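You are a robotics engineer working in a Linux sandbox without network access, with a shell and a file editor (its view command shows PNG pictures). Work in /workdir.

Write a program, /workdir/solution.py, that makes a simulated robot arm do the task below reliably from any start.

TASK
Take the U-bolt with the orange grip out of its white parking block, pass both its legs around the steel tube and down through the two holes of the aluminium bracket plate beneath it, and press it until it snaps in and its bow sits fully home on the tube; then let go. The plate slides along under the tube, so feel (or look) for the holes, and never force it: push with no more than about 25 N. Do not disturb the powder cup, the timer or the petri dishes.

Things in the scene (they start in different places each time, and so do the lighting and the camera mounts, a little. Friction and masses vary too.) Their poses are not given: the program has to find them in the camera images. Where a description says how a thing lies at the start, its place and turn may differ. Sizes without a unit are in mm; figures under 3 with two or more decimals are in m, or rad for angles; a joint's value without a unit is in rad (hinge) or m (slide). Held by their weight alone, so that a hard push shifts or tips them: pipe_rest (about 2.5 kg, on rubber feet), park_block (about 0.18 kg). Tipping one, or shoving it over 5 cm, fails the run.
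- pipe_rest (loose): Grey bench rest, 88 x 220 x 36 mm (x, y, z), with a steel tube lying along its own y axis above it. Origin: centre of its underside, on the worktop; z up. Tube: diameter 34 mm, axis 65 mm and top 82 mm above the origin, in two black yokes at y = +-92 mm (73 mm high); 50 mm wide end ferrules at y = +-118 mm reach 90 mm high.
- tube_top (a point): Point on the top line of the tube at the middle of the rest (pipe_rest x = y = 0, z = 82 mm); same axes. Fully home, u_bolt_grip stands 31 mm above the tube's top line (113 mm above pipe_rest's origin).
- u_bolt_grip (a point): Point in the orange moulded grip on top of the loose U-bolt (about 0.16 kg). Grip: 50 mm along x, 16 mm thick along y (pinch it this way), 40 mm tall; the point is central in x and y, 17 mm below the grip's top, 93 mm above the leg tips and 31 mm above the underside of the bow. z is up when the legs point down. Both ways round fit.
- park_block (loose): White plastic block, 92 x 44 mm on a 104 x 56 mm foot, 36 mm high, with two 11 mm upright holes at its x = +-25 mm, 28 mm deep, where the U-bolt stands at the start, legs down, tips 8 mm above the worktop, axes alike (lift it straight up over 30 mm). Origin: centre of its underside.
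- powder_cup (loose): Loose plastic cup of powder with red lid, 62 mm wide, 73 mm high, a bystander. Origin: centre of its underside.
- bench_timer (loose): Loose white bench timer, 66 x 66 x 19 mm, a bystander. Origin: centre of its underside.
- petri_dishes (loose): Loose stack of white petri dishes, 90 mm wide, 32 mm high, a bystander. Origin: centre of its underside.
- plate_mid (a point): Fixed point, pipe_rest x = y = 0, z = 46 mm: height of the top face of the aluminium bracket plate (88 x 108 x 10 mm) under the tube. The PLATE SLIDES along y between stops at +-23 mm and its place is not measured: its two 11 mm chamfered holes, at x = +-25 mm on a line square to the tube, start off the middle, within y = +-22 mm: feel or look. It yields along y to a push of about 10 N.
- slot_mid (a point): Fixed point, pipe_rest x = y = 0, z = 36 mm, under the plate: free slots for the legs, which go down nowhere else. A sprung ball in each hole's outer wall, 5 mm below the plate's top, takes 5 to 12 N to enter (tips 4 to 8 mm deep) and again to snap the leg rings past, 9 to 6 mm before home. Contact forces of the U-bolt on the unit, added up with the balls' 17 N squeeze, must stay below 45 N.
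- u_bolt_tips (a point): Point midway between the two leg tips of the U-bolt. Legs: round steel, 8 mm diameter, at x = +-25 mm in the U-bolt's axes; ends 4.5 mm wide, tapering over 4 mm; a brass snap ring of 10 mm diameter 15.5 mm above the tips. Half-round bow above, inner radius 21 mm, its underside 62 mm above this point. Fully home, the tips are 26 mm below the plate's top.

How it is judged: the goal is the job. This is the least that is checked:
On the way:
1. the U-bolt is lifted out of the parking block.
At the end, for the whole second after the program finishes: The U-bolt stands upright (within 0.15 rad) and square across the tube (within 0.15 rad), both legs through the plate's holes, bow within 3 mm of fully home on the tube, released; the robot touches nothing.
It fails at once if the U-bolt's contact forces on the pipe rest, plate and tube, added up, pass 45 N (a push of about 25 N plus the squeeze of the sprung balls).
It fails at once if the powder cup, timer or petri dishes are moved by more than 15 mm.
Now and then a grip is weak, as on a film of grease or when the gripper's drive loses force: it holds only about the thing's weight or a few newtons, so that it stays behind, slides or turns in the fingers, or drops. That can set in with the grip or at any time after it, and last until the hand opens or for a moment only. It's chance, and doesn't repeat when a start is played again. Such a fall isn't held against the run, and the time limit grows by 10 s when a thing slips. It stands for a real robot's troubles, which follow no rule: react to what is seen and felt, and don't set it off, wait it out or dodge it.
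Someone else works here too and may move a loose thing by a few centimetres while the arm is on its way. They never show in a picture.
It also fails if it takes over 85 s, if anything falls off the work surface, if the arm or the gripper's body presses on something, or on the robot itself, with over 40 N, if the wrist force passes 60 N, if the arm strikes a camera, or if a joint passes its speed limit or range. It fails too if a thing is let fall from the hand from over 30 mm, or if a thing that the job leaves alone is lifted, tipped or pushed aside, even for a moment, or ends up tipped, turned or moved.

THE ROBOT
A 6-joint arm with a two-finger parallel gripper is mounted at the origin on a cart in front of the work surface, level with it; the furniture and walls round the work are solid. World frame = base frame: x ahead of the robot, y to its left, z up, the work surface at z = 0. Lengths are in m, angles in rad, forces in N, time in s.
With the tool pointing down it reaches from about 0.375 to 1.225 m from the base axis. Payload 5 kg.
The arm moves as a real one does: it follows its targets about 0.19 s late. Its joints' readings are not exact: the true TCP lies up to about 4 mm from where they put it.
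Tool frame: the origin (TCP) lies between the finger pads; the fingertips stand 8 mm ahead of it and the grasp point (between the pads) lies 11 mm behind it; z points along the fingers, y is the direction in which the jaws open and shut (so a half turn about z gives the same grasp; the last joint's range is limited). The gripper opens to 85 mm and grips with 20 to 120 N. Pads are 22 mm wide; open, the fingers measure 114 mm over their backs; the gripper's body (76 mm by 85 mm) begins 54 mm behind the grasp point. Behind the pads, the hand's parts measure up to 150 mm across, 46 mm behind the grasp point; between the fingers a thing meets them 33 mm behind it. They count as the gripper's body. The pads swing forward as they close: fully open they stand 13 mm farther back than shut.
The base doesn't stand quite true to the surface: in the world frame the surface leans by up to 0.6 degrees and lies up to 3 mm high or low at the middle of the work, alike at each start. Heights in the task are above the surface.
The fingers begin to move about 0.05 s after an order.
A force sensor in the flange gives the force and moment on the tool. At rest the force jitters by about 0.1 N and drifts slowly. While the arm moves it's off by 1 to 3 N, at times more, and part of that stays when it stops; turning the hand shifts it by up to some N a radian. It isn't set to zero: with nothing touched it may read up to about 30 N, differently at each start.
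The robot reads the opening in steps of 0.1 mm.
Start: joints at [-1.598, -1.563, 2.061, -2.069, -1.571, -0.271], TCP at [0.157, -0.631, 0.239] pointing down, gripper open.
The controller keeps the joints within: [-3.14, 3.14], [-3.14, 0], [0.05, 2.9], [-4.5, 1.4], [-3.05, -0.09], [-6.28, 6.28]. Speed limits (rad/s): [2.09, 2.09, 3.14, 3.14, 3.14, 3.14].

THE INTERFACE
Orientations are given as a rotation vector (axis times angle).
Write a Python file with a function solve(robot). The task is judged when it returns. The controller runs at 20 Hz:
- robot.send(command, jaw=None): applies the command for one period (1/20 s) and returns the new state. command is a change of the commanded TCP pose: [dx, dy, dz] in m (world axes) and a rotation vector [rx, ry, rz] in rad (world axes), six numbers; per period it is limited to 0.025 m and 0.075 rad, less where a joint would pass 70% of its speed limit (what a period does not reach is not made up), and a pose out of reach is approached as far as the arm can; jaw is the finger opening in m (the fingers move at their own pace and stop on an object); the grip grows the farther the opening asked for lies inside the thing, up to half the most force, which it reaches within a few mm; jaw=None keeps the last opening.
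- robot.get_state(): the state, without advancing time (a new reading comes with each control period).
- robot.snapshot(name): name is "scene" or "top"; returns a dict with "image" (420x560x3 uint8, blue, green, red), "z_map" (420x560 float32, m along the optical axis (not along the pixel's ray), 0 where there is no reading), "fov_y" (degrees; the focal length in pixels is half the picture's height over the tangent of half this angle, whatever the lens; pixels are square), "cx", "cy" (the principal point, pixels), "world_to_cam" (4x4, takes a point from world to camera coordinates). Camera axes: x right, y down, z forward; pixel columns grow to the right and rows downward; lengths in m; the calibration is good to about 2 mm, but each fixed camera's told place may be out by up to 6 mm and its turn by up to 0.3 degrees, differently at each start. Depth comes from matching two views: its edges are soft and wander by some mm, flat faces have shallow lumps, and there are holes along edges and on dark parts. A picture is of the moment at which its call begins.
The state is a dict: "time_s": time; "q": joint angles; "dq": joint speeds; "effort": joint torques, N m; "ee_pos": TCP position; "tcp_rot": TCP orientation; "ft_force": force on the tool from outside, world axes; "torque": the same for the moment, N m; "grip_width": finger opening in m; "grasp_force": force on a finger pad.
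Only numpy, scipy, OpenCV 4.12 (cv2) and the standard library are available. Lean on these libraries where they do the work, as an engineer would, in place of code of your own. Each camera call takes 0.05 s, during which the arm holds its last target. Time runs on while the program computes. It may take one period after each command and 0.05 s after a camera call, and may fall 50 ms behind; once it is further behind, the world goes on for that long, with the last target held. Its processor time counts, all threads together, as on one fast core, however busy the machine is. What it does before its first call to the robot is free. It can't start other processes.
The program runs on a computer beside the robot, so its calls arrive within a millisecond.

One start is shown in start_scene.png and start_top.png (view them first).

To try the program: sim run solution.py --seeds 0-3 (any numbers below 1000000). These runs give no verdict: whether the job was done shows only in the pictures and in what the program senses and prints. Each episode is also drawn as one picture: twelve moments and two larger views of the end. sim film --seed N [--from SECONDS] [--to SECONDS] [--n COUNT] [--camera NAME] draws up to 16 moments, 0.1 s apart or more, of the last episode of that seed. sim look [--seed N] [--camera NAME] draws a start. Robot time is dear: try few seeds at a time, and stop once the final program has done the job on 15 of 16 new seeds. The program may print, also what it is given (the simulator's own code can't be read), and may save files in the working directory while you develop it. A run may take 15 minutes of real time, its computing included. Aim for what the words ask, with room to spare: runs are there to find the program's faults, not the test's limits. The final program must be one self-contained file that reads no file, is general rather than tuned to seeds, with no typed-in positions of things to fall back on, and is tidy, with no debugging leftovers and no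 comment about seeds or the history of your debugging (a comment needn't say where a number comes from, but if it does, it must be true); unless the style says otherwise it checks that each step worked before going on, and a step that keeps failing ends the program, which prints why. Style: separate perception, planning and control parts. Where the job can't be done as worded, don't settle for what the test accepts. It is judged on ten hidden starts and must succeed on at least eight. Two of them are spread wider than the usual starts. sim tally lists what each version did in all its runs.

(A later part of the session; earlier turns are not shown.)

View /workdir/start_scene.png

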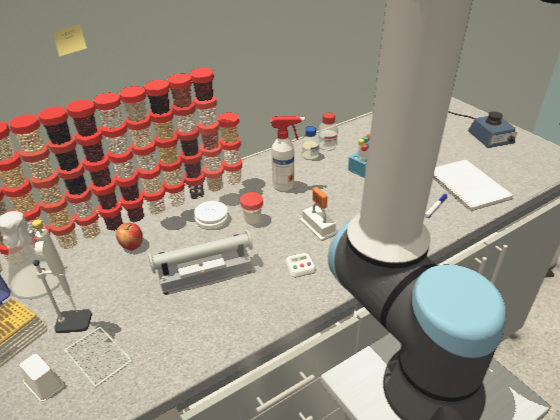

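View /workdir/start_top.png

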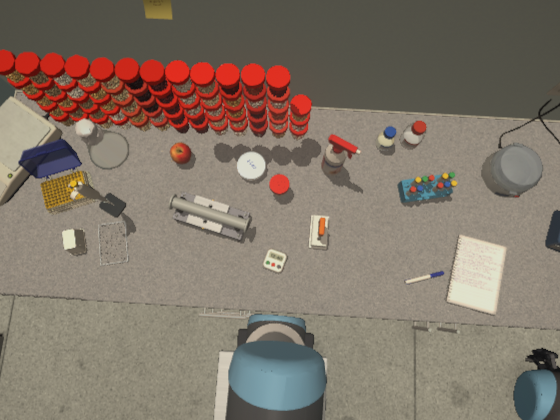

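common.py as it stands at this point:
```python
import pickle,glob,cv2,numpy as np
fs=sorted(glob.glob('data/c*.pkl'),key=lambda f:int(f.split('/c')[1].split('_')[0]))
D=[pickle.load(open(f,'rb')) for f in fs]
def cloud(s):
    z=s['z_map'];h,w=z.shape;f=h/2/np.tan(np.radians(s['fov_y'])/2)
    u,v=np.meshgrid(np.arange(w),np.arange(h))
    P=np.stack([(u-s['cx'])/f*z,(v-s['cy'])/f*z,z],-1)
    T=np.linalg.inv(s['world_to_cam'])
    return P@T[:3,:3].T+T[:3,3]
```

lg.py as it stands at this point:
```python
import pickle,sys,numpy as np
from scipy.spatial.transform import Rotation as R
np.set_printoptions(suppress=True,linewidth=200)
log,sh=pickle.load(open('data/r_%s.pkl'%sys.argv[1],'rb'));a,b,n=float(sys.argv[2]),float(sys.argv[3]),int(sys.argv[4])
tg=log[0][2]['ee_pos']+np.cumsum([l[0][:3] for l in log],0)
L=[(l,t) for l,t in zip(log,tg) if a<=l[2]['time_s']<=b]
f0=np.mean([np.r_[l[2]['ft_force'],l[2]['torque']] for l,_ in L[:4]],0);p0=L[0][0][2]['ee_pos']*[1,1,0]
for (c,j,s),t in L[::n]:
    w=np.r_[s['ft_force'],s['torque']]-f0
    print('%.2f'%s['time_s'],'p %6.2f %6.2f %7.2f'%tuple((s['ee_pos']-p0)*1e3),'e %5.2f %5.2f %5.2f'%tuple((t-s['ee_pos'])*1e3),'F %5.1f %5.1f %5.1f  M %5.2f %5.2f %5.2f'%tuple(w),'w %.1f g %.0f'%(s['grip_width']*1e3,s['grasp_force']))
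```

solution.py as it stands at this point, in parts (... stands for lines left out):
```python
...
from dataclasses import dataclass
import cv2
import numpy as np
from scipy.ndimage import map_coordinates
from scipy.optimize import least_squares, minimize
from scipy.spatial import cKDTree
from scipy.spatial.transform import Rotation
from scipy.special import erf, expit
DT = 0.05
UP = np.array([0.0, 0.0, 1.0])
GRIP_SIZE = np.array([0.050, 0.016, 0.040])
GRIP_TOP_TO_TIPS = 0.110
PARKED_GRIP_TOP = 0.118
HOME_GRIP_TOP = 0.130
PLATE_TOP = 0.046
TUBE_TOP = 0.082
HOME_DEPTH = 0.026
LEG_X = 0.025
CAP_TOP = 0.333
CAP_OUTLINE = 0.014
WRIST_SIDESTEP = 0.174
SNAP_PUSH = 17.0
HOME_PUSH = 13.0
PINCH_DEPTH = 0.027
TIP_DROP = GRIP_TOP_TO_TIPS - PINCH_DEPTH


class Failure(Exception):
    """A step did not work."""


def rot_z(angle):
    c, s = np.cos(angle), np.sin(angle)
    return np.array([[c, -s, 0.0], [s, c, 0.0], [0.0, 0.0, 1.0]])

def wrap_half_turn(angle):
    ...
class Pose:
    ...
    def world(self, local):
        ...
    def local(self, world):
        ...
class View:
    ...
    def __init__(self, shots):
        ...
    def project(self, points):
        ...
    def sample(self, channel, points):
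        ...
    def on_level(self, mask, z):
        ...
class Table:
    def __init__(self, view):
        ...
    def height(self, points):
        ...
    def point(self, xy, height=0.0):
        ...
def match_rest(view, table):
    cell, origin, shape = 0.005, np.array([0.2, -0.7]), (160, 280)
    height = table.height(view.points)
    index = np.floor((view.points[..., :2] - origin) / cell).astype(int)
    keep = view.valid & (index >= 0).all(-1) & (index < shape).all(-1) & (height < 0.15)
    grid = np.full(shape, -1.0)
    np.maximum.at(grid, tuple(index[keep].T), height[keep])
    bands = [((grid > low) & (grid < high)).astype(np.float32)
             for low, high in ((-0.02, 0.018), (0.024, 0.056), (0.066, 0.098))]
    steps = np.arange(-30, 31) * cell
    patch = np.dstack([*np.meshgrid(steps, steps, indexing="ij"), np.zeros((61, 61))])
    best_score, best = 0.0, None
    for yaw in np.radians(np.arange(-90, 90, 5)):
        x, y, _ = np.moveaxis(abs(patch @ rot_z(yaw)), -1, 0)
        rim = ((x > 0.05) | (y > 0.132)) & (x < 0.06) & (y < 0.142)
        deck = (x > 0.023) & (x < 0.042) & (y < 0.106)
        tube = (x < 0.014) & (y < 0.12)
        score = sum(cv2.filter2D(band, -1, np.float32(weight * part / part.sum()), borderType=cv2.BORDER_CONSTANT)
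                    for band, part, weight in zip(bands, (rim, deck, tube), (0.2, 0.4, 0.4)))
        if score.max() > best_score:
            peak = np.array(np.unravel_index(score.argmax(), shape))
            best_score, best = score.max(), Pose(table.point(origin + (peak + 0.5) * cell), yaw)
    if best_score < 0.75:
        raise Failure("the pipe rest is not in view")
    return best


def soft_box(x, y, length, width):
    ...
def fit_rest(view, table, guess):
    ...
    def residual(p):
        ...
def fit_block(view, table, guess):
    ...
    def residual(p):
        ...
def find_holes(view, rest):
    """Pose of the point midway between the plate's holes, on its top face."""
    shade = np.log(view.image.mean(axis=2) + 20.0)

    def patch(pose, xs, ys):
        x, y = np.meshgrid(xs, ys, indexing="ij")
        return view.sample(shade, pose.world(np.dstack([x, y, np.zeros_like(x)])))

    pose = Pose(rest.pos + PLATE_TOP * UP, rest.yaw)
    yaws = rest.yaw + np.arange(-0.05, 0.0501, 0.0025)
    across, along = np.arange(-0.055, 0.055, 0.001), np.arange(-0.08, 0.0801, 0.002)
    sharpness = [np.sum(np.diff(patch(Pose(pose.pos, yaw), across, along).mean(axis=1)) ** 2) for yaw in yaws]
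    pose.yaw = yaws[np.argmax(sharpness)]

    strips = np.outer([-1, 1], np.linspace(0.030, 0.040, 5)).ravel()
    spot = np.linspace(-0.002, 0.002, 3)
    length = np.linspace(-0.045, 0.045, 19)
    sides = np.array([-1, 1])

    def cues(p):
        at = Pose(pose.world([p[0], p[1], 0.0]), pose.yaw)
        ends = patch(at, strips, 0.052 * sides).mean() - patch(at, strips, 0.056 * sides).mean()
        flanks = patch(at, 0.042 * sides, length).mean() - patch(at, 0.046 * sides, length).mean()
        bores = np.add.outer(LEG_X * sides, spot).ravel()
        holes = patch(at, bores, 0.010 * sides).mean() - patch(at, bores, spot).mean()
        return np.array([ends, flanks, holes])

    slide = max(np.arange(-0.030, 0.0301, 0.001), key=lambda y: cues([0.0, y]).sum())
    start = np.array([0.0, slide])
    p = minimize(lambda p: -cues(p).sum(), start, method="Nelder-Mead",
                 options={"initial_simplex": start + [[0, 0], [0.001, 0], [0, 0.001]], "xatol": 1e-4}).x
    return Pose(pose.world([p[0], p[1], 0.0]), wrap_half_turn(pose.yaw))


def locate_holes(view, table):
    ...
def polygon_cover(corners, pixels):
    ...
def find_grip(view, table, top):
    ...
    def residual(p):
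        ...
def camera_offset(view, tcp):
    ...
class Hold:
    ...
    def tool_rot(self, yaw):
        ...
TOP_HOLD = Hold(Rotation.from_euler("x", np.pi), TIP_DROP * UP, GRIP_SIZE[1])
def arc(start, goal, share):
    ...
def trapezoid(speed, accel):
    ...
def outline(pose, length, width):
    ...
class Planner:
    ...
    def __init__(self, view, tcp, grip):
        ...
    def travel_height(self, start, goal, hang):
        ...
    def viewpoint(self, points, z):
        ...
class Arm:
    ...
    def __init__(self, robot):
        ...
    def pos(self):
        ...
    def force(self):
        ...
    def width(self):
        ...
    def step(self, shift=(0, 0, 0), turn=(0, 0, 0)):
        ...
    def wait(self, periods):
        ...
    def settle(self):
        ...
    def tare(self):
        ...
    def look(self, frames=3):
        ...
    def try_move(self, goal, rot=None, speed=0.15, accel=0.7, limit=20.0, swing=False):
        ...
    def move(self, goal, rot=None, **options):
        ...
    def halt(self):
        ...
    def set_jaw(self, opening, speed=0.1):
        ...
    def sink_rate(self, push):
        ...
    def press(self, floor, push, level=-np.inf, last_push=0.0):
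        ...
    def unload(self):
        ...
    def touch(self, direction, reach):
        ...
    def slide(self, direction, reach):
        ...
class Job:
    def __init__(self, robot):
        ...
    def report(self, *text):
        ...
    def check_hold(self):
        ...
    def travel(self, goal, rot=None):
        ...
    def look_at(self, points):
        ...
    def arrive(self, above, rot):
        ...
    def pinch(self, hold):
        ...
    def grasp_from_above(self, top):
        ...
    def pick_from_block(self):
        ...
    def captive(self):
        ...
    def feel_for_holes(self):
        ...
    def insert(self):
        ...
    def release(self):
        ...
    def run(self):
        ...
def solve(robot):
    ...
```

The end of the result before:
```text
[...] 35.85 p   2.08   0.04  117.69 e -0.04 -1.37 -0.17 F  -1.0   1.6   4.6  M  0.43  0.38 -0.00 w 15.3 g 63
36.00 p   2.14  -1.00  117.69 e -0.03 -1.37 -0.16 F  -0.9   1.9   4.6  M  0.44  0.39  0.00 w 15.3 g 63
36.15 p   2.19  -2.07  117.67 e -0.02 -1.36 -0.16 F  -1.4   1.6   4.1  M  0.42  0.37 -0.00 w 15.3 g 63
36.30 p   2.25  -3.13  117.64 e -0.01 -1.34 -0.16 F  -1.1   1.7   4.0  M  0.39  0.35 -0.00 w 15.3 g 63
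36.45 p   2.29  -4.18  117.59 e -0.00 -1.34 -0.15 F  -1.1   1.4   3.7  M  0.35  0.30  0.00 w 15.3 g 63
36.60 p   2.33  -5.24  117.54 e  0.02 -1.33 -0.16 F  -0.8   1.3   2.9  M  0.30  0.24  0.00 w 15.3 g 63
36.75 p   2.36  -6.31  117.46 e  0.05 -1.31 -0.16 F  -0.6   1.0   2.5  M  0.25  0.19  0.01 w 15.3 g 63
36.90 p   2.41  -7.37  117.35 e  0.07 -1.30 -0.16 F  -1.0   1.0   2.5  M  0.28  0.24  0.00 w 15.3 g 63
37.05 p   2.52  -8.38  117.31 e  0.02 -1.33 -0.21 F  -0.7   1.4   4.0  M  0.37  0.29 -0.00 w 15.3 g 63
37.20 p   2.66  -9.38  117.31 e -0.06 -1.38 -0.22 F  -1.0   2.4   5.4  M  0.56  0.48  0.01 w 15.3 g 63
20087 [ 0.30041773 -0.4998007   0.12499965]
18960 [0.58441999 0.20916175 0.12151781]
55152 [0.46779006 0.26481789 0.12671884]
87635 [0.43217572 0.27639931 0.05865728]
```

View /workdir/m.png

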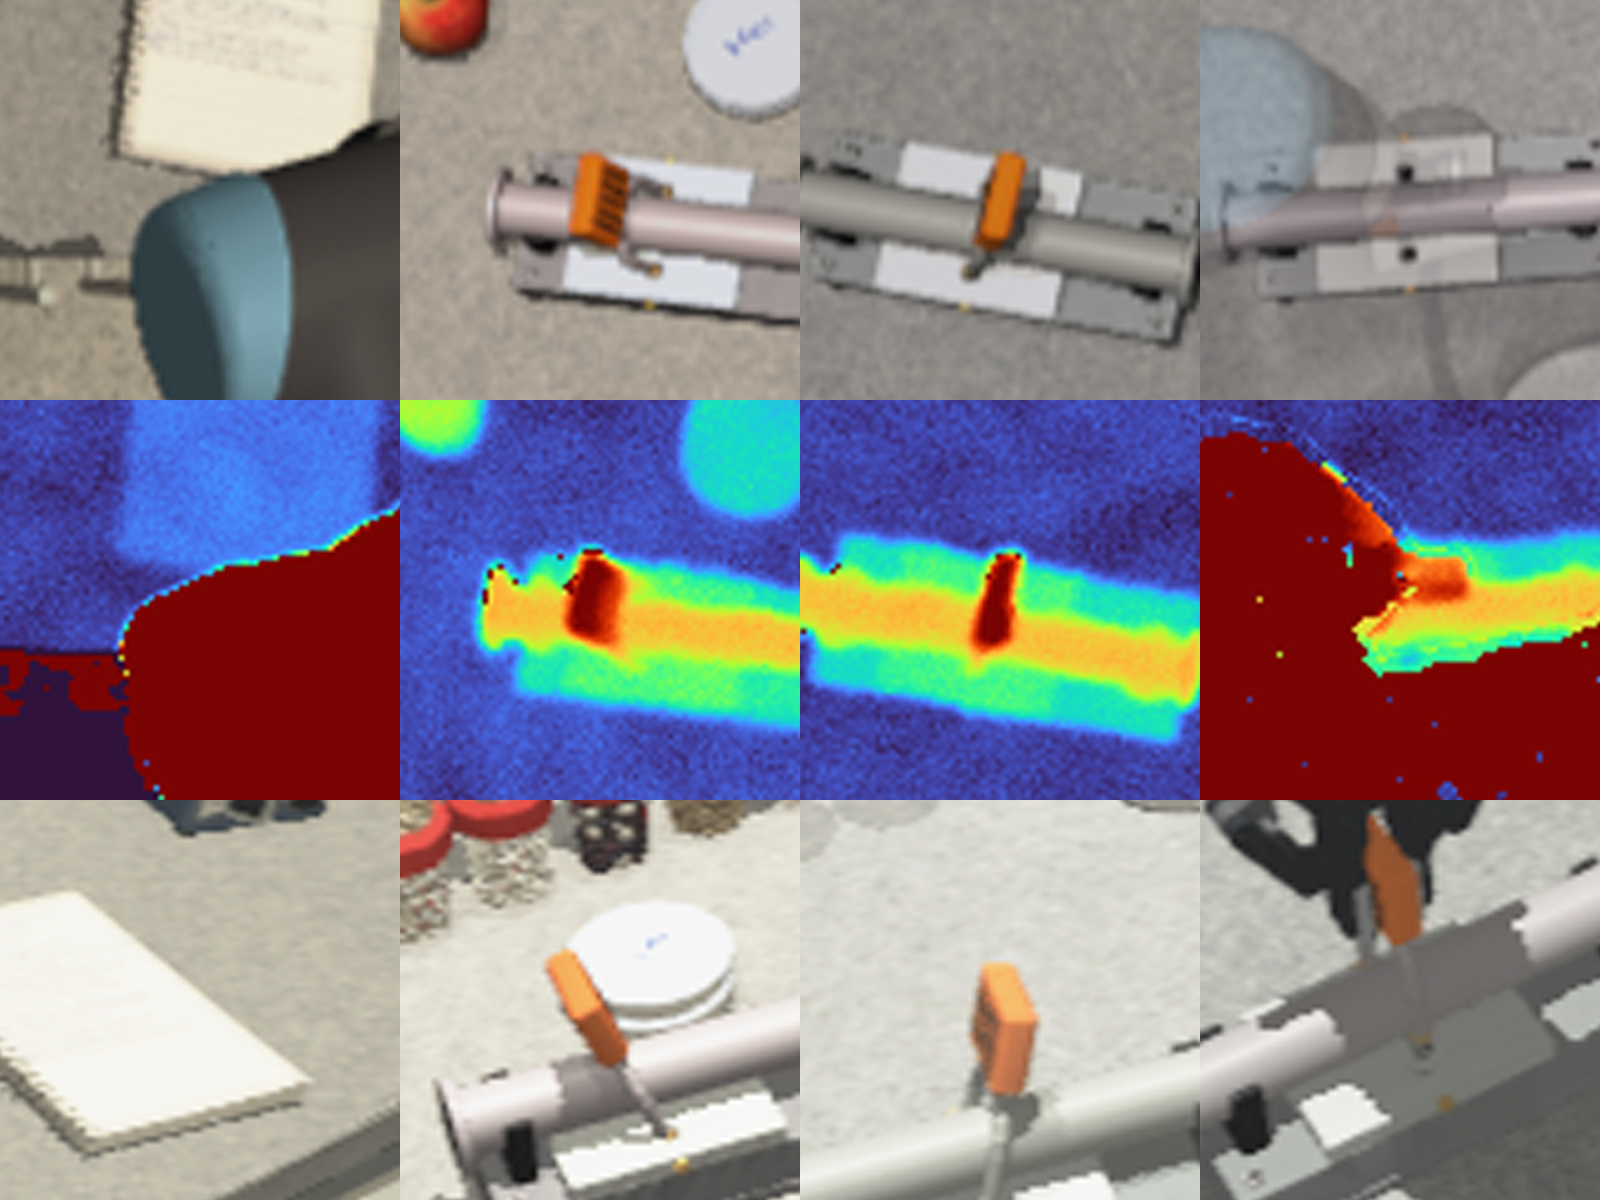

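```bash
cd /workdir; sim film --seed 1 --from 13.1 --to 14.6 --n 12; sim film --seed 7 --from 13.8 --to 15 --n 12; python3 - <<'E'
import pickle,cv2,numpy as np
log,sh=pickle.load(open('data/r_20087.pkl','rb'))
cv2.imwrite('m.png',cv2.resize(np.hstack([sh[-1][2]['image'],sh[-2][2]['image']]),None,fx=1.8,fy=1.8))
E
```

View /workdir/m.png

```text
picture: /workdir/pics/part_0_1.png
picture: /workdir/pics/part_1_7.png
```

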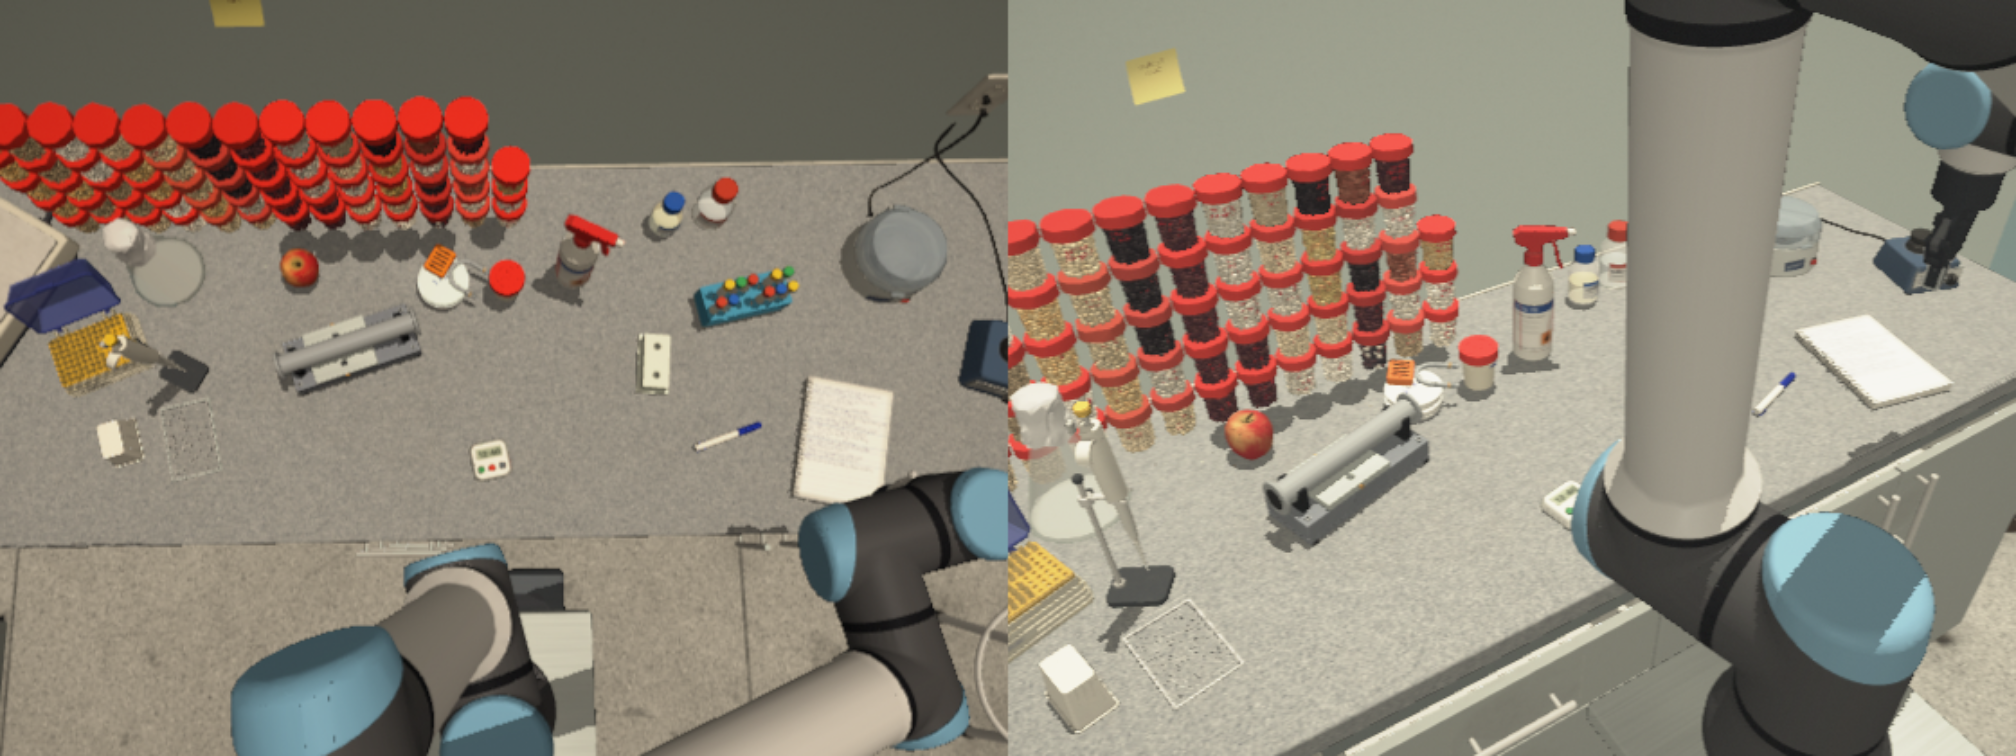

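```bash
cd /workdir; cp solution.py v2.py; cat > solution.py <<'E'
"""Take the U-bolt from its parking block, pass it round the tube and snap it into the bracket plate.

Perception  finds things in the top camera: roughly from depth, finely from colour edges.
Planning    chooses heights, viewpoints and holds.
Control     moves the arm, by position or by feel.
Task        looks where the U-bolt is, does the step that this calls for, and checks the result.

Lengths are in m, angles in rad, forces in N.
"""
from dataclasses import dataclass

import cv2
import numpy as np
from scipy.ndimage import map_coordinates
from scipy.optimize import least_squares, minimize
from scipy.spatial import cKDTree
from scipy.spatial.transform import Rotation
from scipy.special import erf, expit

DT = 0.05
UP = np.array([0.0, 0.0, 1.0])

# The parts. Heights are above the worktop.
GRIP_SIZE = np.array([0.050, 0.016, 0.040])
BOLT_LENGTH = 0.110             # leg tips to the top of the grip
GRIP_MIDDLE = 0.090             # leg tips to the middle of the grip
LEG_X = 0.025
LYING_LEAN = np.radians(88)     # of a U-bolt lying on the worktop
PARKED_TOP = 0.118              # top of the grip in the parking block
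HOME_TOP = 0.130                # top of the grip when fully home
PLATE_TOP = 0.046
TUBE_TOP = 0.082
HOME_DEPTH = 0.026              # leg tips below the plate's top when fully home

# The robot.
CAP_TOP = 0.333                 # top of the blue wrist cap, up the tool axis from the TCP
CAP_OUTLINE = 0.014             # its outline, seen from above, is centred this far below its top
WRIST_SIDESTEP = 0.174          # the wrist stands this far left of the arm's plane
PINCH_DEPTH = 0.027             # TCP below the top of the grip

SNAP_PUSH = 17.0                # more than the sprung balls need
HOME_PUSH = 13.0
MAX_FAILURES = 5


class Failure(Exception):
    """A step did not work."""


def rot_z(angle):
    c, s = np.cos(angle), np.sin(angle)
    return np.array([[c, -s, 0.0], [s, c, 0.0], [0.0, 0.0, 1.0]])


def wrap_half_turn(angle):
    return (angle + np.pi / 2) % np.pi - np.pi / 2


@dataclass
class Pose:
    """A frame that is leant about its x axis and then turned about the vertical."""
    pos: np.ndarray
    yaw: float
    lean: float = 0.0

    @property
    def axes(self):
        c, s = np.cos(self.lean), np.sin(self.lean)
        return rot_z(self.yaw) @ np.array([[1.0, 0.0, 0.0], [0.0, c, -s], [0.0, s, c]])

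    def world(self, local):
        return np.asarray(local) @ self.axes.T + self.pos

    def local(self, world):
        return (np.asarray(world) - self.pos) @ self.axes


# ================================================================ perception

GRIP_BOX = np.array([[x, y, z] for z in (0.5, -0.5) for x in (-0.5, 0.5) for y in (-0.5, 0.5)]) * GRIP_SIZE


class View:
    """Averaged snapshots of one camera, with a world point for every pixel."""

    def __init__(self, shots):
        self.image = np.mean([s["image"] for s in shots], axis=0, dtype=np.float32)
        self.hsv = cv2.cvtColor(self.image.astype(np.uint8), cv2.COLOR_BGR2HSV)
        self.shade = np.log(self.image.mean(axis=2) + 20.0)
        depths = np.array([s["z_map"] for s in shots])
        readings = (depths > 0).sum(axis=0)
        self.valid = readings > 0
        self.depth = depths.sum(axis=0) / np.maximum(readings, 1)
        rows, cols = readings.shape
        self.focal = rows / 2 / np.tan(np.radians(shots[0]["fov_y"]) / 2)
        self.centre = np.array([shots[0]["cx"], shots[0]["cy"]])
        transform = np.asarray(shots[0]["world_to_cam"])
        self.rot = transform[:3, :3]
        self.eye = -self.rot.T @ transform[:3, 3]
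        pixels = np.dstack(np.meshgrid(np.arange(cols), np.arange(rows)))
        self.rays = np.dstack([(pixels - self.centre) / self.focal, np.ones((rows, cols))]) @ self.rot
        self.points = self.eye + self.rays * self.depth[..., None]

    def project(self, points):
        cam = (points - self.eye) @ self.rot.T
        return cam[..., :2] / cam[..., 2:] * self.focal + self.centre

    def shade_at(self, points):
        """Log brightness where world points appear; its differences are the same in light and shadow."""
        uv = self.project(points)
        return map_coordinates(self.shade, [uv[..., 1], uv[..., 0]], order=1, mode="nearest")

    def on_level(self, mask, z):
        """Where the masked pixels' rays meet the level z."""
        rays = self.rays[mask]
        return self.eye + rays * (z - self.eye[2]) / rays[:, 2:]


class Table:
    """The worktop's plane as the camera sees it."""

    def __init__(self, view):
        pts = view.points[::3, ::3][view.valid[::3, ::3]]
        pts = pts[(abs(pts[:, 2]) < 0.03) & (pts[:, 0] > 0.3) & (abs(pts[:, 1]) < 0.6)]
        design = np.c_[pts[:, :2], np.ones(len(pts))]
        self.plane = np.array([0.0, 0.0, np.median(pts[:, 2])])
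        for tolerance in (0.015, 0.008, 0.006, 0.006):
            keep = abs(pts[:, 2] - design @ self.plane) < tolerance
            self.plane = np.linalg.lstsq(design[keep], pts[keep, 2], rcond=None)[0]

    def height(self, points):
        return points[..., 2] - points[..., :2] @ self.plane[:2] - self.plane[2]

    def point(self, xy, height=0.0):
        return np.array([xy[0], xy[1], self.plane @ [xy[0], xy[1], 1.0] + height])


class HeightMap:
    """Greatest height above the worktop in each cell of the arm's reach; -1 where nothing is seen."""
    CELL, ORIGIN, SHAPE = 0.005, np.array([0.2, -0.7]), (160, 280)

    def __init__(self, view, table):
        height = table.height(view.points)
        index = np.floor((view.points[..., :2] - self.ORIGIN) / self.CELL).astype(int)
        keep = view.valid & (index >= 0).all(-1) & (index < self.SHAPE).all(-1) & (height < 0.15)
        self.grid = np.full(self.SHAPE, -1.0)
        np.maximum.at(self.grid, tuple(index[keep].T), height[keep])

    def place(self, index):
        return self.ORIGIN + (np.asarray(index) + 0.5) * self.CELL


def match_rest(view, table):
    """Rough pose of the pipe rest: the best match of a tube above a deck with bare worktop round it."""
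    heights = HeightMap(view, table)
    bands = [((heights.grid > low) & (heights.grid < high)).astype(np.float32)
             for low, high in ((-0.02, 0.018), (0.024, 0.056), (0.066, 0.098))]
    steps = np.arange(-30, 31) * heights.CELL
    patch = np.dstack([*np.meshgrid(steps, steps, indexing="ij"), np.zeros((61, 61))])
    best_score, best = 0.0, None
    for yaw in np.radians(np.arange(-90, 90, 5)):
        x, y, _ = np.moveaxis(abs(patch @ rot_z(yaw)), -1, 0)
        rim = ((x > 0.05) | (y > 0.132)) & (x < 0.06) & (y < 0.142)
        deck = (x > 0.023) & (x < 0.042) & (y < 0.106)
        tube = (x < 0.014) & (y < 0.12)
        score = sum(cv2.filter2D(band, -1, np.float32(weight * part / part.sum()), borderType=cv2.BORDER_CONSTANT)
                    for band, part, weight in zip(bands, (rim, deck, tube), (0.2, 0.4, 0.4)))
        if score.max() > best_score:
            peak = np.unravel_index(score.argmax(), score.shape)
            best_score, best = score.max(), Pose(table.point(heights.place(peak)), yaw)
    if best_score < 0.65:
        raise Failure("the pipe rest is not in view")
    return best


def soft_box(x, y, length, width):
    """Footprint of a rectangle, with edges as soft as the depth camera's."""
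    return expit((length / 2 - abs(x)) / 0.002) * expit((width / 2 - abs(y)) / 0.002)


def rest_relief(x, y):
    body = 0.036 * soft_box(x, y, 0.088, 0.220) + 0.010 * soft_box(x, y, 0.088, 0.108)
    tube = soft_box(x, y, 0.034, 0.250)
    return body * (1 - tube) + 0.080 * tube


def block_relief(x, y):
    return 0.030 * soft_box(x, y, 0.092, 0.044) + 0.006 * soft_box(x, y, 0.104, 0.056)


def fit_relief(view, table, relief, guess, extent):
    """Pose on the worktop at which a relief best fits the points within `extent` (x, y, height) of the guess."""
    start = Pose(table.point(guess.pos), guess.yaw)
    points = view.points[view.valid & (abs(start.local(view.points)) < extent).all(-1)]
    if len(points) < 200:
        raise Failure("too few depth readings to fit a shape")
    height = table.height(points)

    def residual(p):
        x, y, _ = Pose(table.point(p), p[2]).local(points).T
        return relief(x, y) - height

    p = least_squares(residual, [*start.pos[:2], start.yaw], loss="soft_l1", f_scale=0.005, x_scale=[1, 1, 10]).x
    return Pose(table.point(p), p[2])


def find_holes(view, table):
    """Pose of the point midway between the plate's holes, on its top face; y runs along the tube."""
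    rest = fit_relief(view, table, rest_relief, match_rest(view, table), (0.06, 0.14, 0.11))
    middle = rest.pos + PLATE_TOP * UP

    def patch(pose, xs, ys):
        x, y = np.meshgrid(xs, ys, indexing="ij")
        return view.shade_at(pose.world(np.dstack([x, y, np.zeros_like(x)])))

    def sharpness(yaw):
        """Greatest when the edges of the tube, plate and rest run exactly along y."""
        profile = patch(Pose(middle, yaw), np.arange(-0.055, 0.055, 0.001), np.linspace(-0.08, 0.08, 81))
        return np.sum(np.diff(profile.mean(axis=1)) ** 2)

    frame = Pose(middle, max(rest.yaw + np.linspace(-0.05, 0.05, 41), key=sharpness))
    sides, spot = np.array([-1, 1]), np.linspace(-0.002, 0.002, 3)
    strips = np.outer(sides, np.linspace(0.030, 0.040, 5)).ravel()
    bores = np.add.outer(LEG_X * sides, spot).ravel()
    length = np.linspace(-0.045, 0.045, 19)

    def contrast(shift):
        """The plate is brighter than what lies beyond its ends and flanks, and than its holes."""
        at = Pose(frame.world([*shift, 0.0]), frame.yaw)
        ends = patch(at, strips, 0.052 * sides).mean() - patch(at, strips, 0.056 * sides).mean()
        flanks = patch(at, 0.042 * sides, length).mean() - patch(at, 0.046 * sides, length).mean()
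        holes = patch(at, bores, 0.010 * sides).mean() - patch(at, bores, spot).mean()
        return ends + flanks + holes

    start = np.array(max(([0.0, y] for y in np.linspace(-0.03, 0.03, 61)), key=contrast))
    shift = minimize(lambda p: -contrast(p), start, method="Nelder-Mead",
                     options={"initial_simplex": start + [[0, 0], [0.001, 0], [0, 0.001]], "xatol": 1e-4}).x
    return Pose(frame.world([*shift, 0.0]), wrap_half_turn(frame.yaw))


class Blob:
    """An orange patch of a view, and the pixels round it."""

    def __init__(self, view, table, mask):
        self.mask = mask
        points = view.points[mask & view.valid]
        self.pos = np.median(points, axis=0)
        self.top = np.percentile(table.height(points), 75) + 0.003   # soft depth edges lower so small a face
        self.window = cv2.dilate(mask.astype(np.uint8), np.ones((7, 7), np.uint8)) > 0
        self.pixels = np.argwhere(self.window)[:, ::-1].astype(float)

    def cover(self, corners):
        """Share of each window pixel that lies within the hull of the projected corners."""
        hull = corners[cv2.convexHull(corners.astype(np.float32), returnPoints=False).ravel()]
        edges = np.roll(hull, -1, axis=0) - hull
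        normals = np.c_[-edges[:, 1], edges[:, 0]] / (np.linalg.norm(edges, axis=1, keepdims=True) + 1e-9)
        normals *= np.sign(((hull.mean(axis=0) - hull) * normals).sum(axis=1))[:, None]
        inside = (self.pixels @ normals.T - (hull * normals).sum(axis=1)).min(axis=1)
        return 0.5 + 0.5 * erf(inside / 0.85)


def orange_blobs(view, table):
    """Orange patches that are big and low enough to be the grip, largest first."""
    orange = cv2.inRange(view.hsv, (7, 135, 30), (20, 255, 255))
    orange = cv2.morphologyEx(orange, cv2.MORPH_CLOSE, np.ones((3, 3), np.uint8))
    count, labels, stats, _ = cv2.connectedComponentsWithStats(orange)
    masks = [labels == i for i in range(1, count) if stats[i, cv2.CC_STAT_AREA] >= 45]
    blobs = [Blob(view, table, mask) for mask in masks if (mask & view.valid).sum() >= 15]
    return sorted((b for b in blobs if -0.01 < b.top < 0.165), key=lambda b: -b.mask.sum())


def fit_grip_top(view, table, blob, height):
    """Pose of the top face of a standing grip whose height is known."""
    z = table.point(blob.pos, height)[2]
    flat = view.on_level(blob.mask, z)[:, :2]
    axis = np.linalg.eigh(np.cov(flat.T))[1][:, 1]
    orange = (view.image[..., 2] - view.image[..., 0])[blob.window]

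    def residual(p):
        corners = view.project(Pose(np.array([p[0], p[1], z - GRIP_SIZE[2] / 2]), p[2]).world(GRIP_BOX))
        design = np.c_[blob.cover(corners[:4]), blob.cover(corners), np.ones(len(orange))]
        return design @ np.linalg.lstsq(design, orange, rcond=None)[0] - orange

    p = least_squares(residual, [*flat.mean(axis=0), np.arctan2(axis[1], axis[0])], x_scale=[1, 1, 30]).x
    return Pose(np.array([p[0], p[1], z]), wrap_half_turn(p[2]))


def fit_grip_box(view, blob):
    """Pose of the grip's middle at any lean; the legs point down or towards its +y side."""
    core = (cv2.erode(blob.mask.astype(np.uint8), np.ones((3, 3), np.uint8)) > 0) & view.valid

    def residual(p):
        pose = Pose(p[:3], p[3], p[4])
        rays = view.rays[core] @ pose.axes
        entry = ((-np.sign(rays) * GRIP_SIZE / 2 - pose.local(view.eye)) / (rays + 1e-12)).max(axis=1)
        return np.r_[blob.cover(view.project(pose.world(GRIP_BOX))) - blob.mask[blob.window],
                     np.tanh((entry - view.depth[core]) / 0.008) * 0.5]

    def leg_contrast(pose):
        legs = [[[x + side, 0, z - GRIP_MIDDLE] for x in (-LEG_X, LEG_X) for z in np.linspace(0.005, 0.045, 12)]
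                for side in (-0.008, 0, 0.008)]
        left, leg, right = view.shade_at(pose.world(legs))
        return np.mean(np.maximum(np.minimum(left, right) - leg, leg - np.maximum(left, right)).clip(0, 0.2))

    heading = np.radians(cv2.minAreaRect(np.float32(view.on_level(blob.mask, blob.pos[2])[:, :2] * 1000))[2])
    options = []
    for yaw in (heading, heading + np.pi / 2):
        for lean in (0.0, 0.9, np.pi / 2, np.pi - 0.9):
            fit = least_squares(residual, [*(blob.pos - 0.012 * UP), yaw, lean], x_scale=[1, 1, 1, 40, 40], max_nfev=15)
            pos, turn, tilt = fit.x[:3], fit.x[3], fit.x[4] % np.pi
            for pose in (Pose(pos, turn, tilt), Pose(pos, turn + np.pi, np.pi - tilt)):
                if pose.lean < 2.1:
                    options.append((fit.cost - 60 * leg_contrast(pose), pose))
    return min(options, key=lambda option: option[0])[1]


def camera_offset(view, tcp):
    """Camera coordinates less arm coordinates near the hand, from the blue cap above the down-pointing tool."""
    rel = view.points - tcp
    blue = cv2.inRange(view.hsv, (88, 35, 40), (115, 255, 255)) > 0
    core = blue & view.valid & (np.hypot(rel[..., 0], rel[..., 1]) < 0.028) & (abs(rel[..., 2] - CAP_TOP) < 0.02)
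    if core.sum() < 100:
        return None
    z = np.median(view.points[core][:, 2])
    high = (blue & ((rel[..., 2] > 0.2) | ~view.valid)).astype(np.uint8)
    high = cv2.morphologyEx(high, cv2.MORPH_OPEN, cv2.getStructuringElement(cv2.MORPH_ELLIPSE, (17, 17)))
    labels = cv2.connectedComponents(high)[1]
    seen = view.on_level(labels == np.bincount(labels[core]).argmax(), z - CAP_OUTLINE).mean(axis=0)
    offset = np.array([seen[0], seen[1], z - CAP_TOP]) - tcp
    return offset if np.linalg.norm(offset) < 0.025 else None


E
cp solution.py p1.py
cat > t.py <<'E'
import pickle,time,sys
from p1 import *
from common import D
def rep(v,t,name,show=None):
    bl=orange_blobs(v,t);b=[b for b in bl if np.hypot(*(b.pos[:2]-[.735,.34]))>.04]
    if not b: print(name,'none');return
    b=b[0];t0=time.process_time();p=fit_grip_box(v,b)
    print(name,[(int(x.mask.sum()),round(x.top,3)) for x in bl],p.pos.round(3),'yaw %.0f lean %.0f'%(np.degrees(p.yaw)%360,np.degrees(p.lean)),'t %.2f'%(time.process_time()-t0))
    c=v.project(p.pos);S=5;M=np.float32([[S,0,200-S*c[0]],[0,S,200-S*c[1]]]);im=cv2.warpAffine(v.image,M,(400,400),flags=cv2.INTER_CUBIC).clip(0,255).astype(np.uint8)
    for q in list(GRIP_BOX)+[[x,0,z] for x in(-.025,.025) for z in(-.09,-.07,-.05)]:
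        cv2.circle(im,tuple((M@np.r_[v.project(p.world(q)),1]).round().astype(int).tolist()),2,(255,0,0),-1)
    return im
if len(sys.argv)<2:
  for d in D:
    v=View(d['top'][:3]);rep(v,Table(v),'start')
ims=[]
for k in sys.argv[1:] or '20087 18960 55152 78435 34049 58362 91765'.split():
    log,sh=pickle.load(open('data/r_%s.pkl'%k,'rb'))
    v=View([s[2] for s in sh[-5:-2]]);ims.append(rep(v,Table(View([s[2] for s in sh[:3]])),k))
cv2.imwrite('m.png',np.hstack([i for i in ims if i is not None][:4]))
E
OMP_NUM_THREADS=1 python3 t.py; mkdir -p keep; cp data/r_20087.pkl keep/petri.pkl; cp data/r_18960.pkl keep/lean1.pkl; cp data/r_55152.pkl keep/lean2.pkl
```

View /workdir/m.png

```text
start [(728, np.float64(0.06)), (176, np.float64(0.062)), (99, np.float64(0.117)), (66, np.float64(0.118))] [0.596 0.688 0.051] yaw 198 lean 90 t 0.49
start [(167, np.float64(0.063)), (128, np.float64(0.117)), (73, np.float64(0.118))] [0.659 0.272 0.1  ] yaw 335 lean 7 t 0.38
start [(747, np.float64(0.061)), (167, np.float64(0.062)), (97, np.float64(0.117)), (59, np.float64(0.127))] [0.583 0.678 0.045] yaw 25 lean 91 t 0.49
start [(931, np.float64(0.062)), (191, np.float64(0.062)), (112, np.float64(0.115)), (106, np.float64(0.121))] [0.581 0.683 0.052] yaw 207 lean 93 t 0.48
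start [(178, np.float64(0.064)), (134, np.float64(0.117)), (69, np.float64(0.131))] [0.593 0.317 0.087] yaw 342 lean 7 t 0.33
start [(167, np.float64(0.064)), (89, np.float64(0.118)), (67, np.float64(0.132))] [ 0.561 -0.269  0.096] yaw 152 lean 4 t 0.26
start [(156, np.float64(0.064)), (92, np.float64(0.118))] [0.557 0.203 0.097] yaw 352 lean 10 t 0.33
start [(180, np.float64(0.063)), (124, np.float64(0.117)), (78, np.float64(0.125))] [ 0.571 -0.256  0.093] yaw 198 lean 6 t 0.33
start [(175, np.float64(0.062)), (95, np.float64(0.123)), (94, np.float64(0.119)), (67, np.float64(0.157))] [0.831 0.457 0.083] yaw 308 lean 25 t 0.28
start [(163, np.float64(0.062)), (103, np.float64(0.117)), (57, np.float64(0.123))] [ 0.579 -0.114  0.096] yaw 203 lean 6 t 0.31
start [(913, np.float64(0.06)), (162, np.float64(0.064)), (104, np.float64(0.116)), (69, np.float64(0.121))] [0.585 0.674 0.056] yaw 201 lean 91 t 0.45
start [(800, np.float64(0.06)), (169, np.float64(0.063)), (119, np.float64(0.117)), (68, np.float64(0.124))] [0.573 0.678 0.049] yaw 201 lean 89 t 0.44
20087 [(931, np.float64(0.062)), (202, np.float64(0.053)), (191, np.float64(0.063)), (101, np.float64(0.118))] [0.582 0.684 0.052] yaw 208 lean 94 t 0.47
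18960 [(169, np.float64(0.13)), (167, np.float64(0.063)), (64, np.float64(0.129)), (54, np.float64(0.06))] [0.587 0.212 0.11 ] yaw 171 lean 12 t 0.32
55152 [(178, np.float64(0.063)), (116, np.float64(0.137)), (75, np.float64(0.124))] [0.469 0.267 0.113] yaw 348 lean 12 t 0.29
78435 [(710, np.float64(0.06)), (176, np.float64(0.063)), (118, np.float64(0.129)), (61, np.float64(0.117))] [0.589 0.682 0.051] yaw 208 lean 92 t 0.47
34049 [(168, np.float64(0.062)), (98, np.float64(0.131)), (72, np.float64(0.123))] [ 0.609 -0.229  0.11 ] yaw 163 lean 5 t 0.27
58362 [(178, np.float64(0.063)), (93, np.float64(0.131)), (55, np.float64(0.132))] [ 0.531 -0.089  0.1  ] yaw 163 lean 1 t 0.19
91765 [(156, np.float64(0.064)), (87, np.float64(0.13))] [ 0.554 -0.193  0.11 ] yaw 176 lean 7 t 0.26
```

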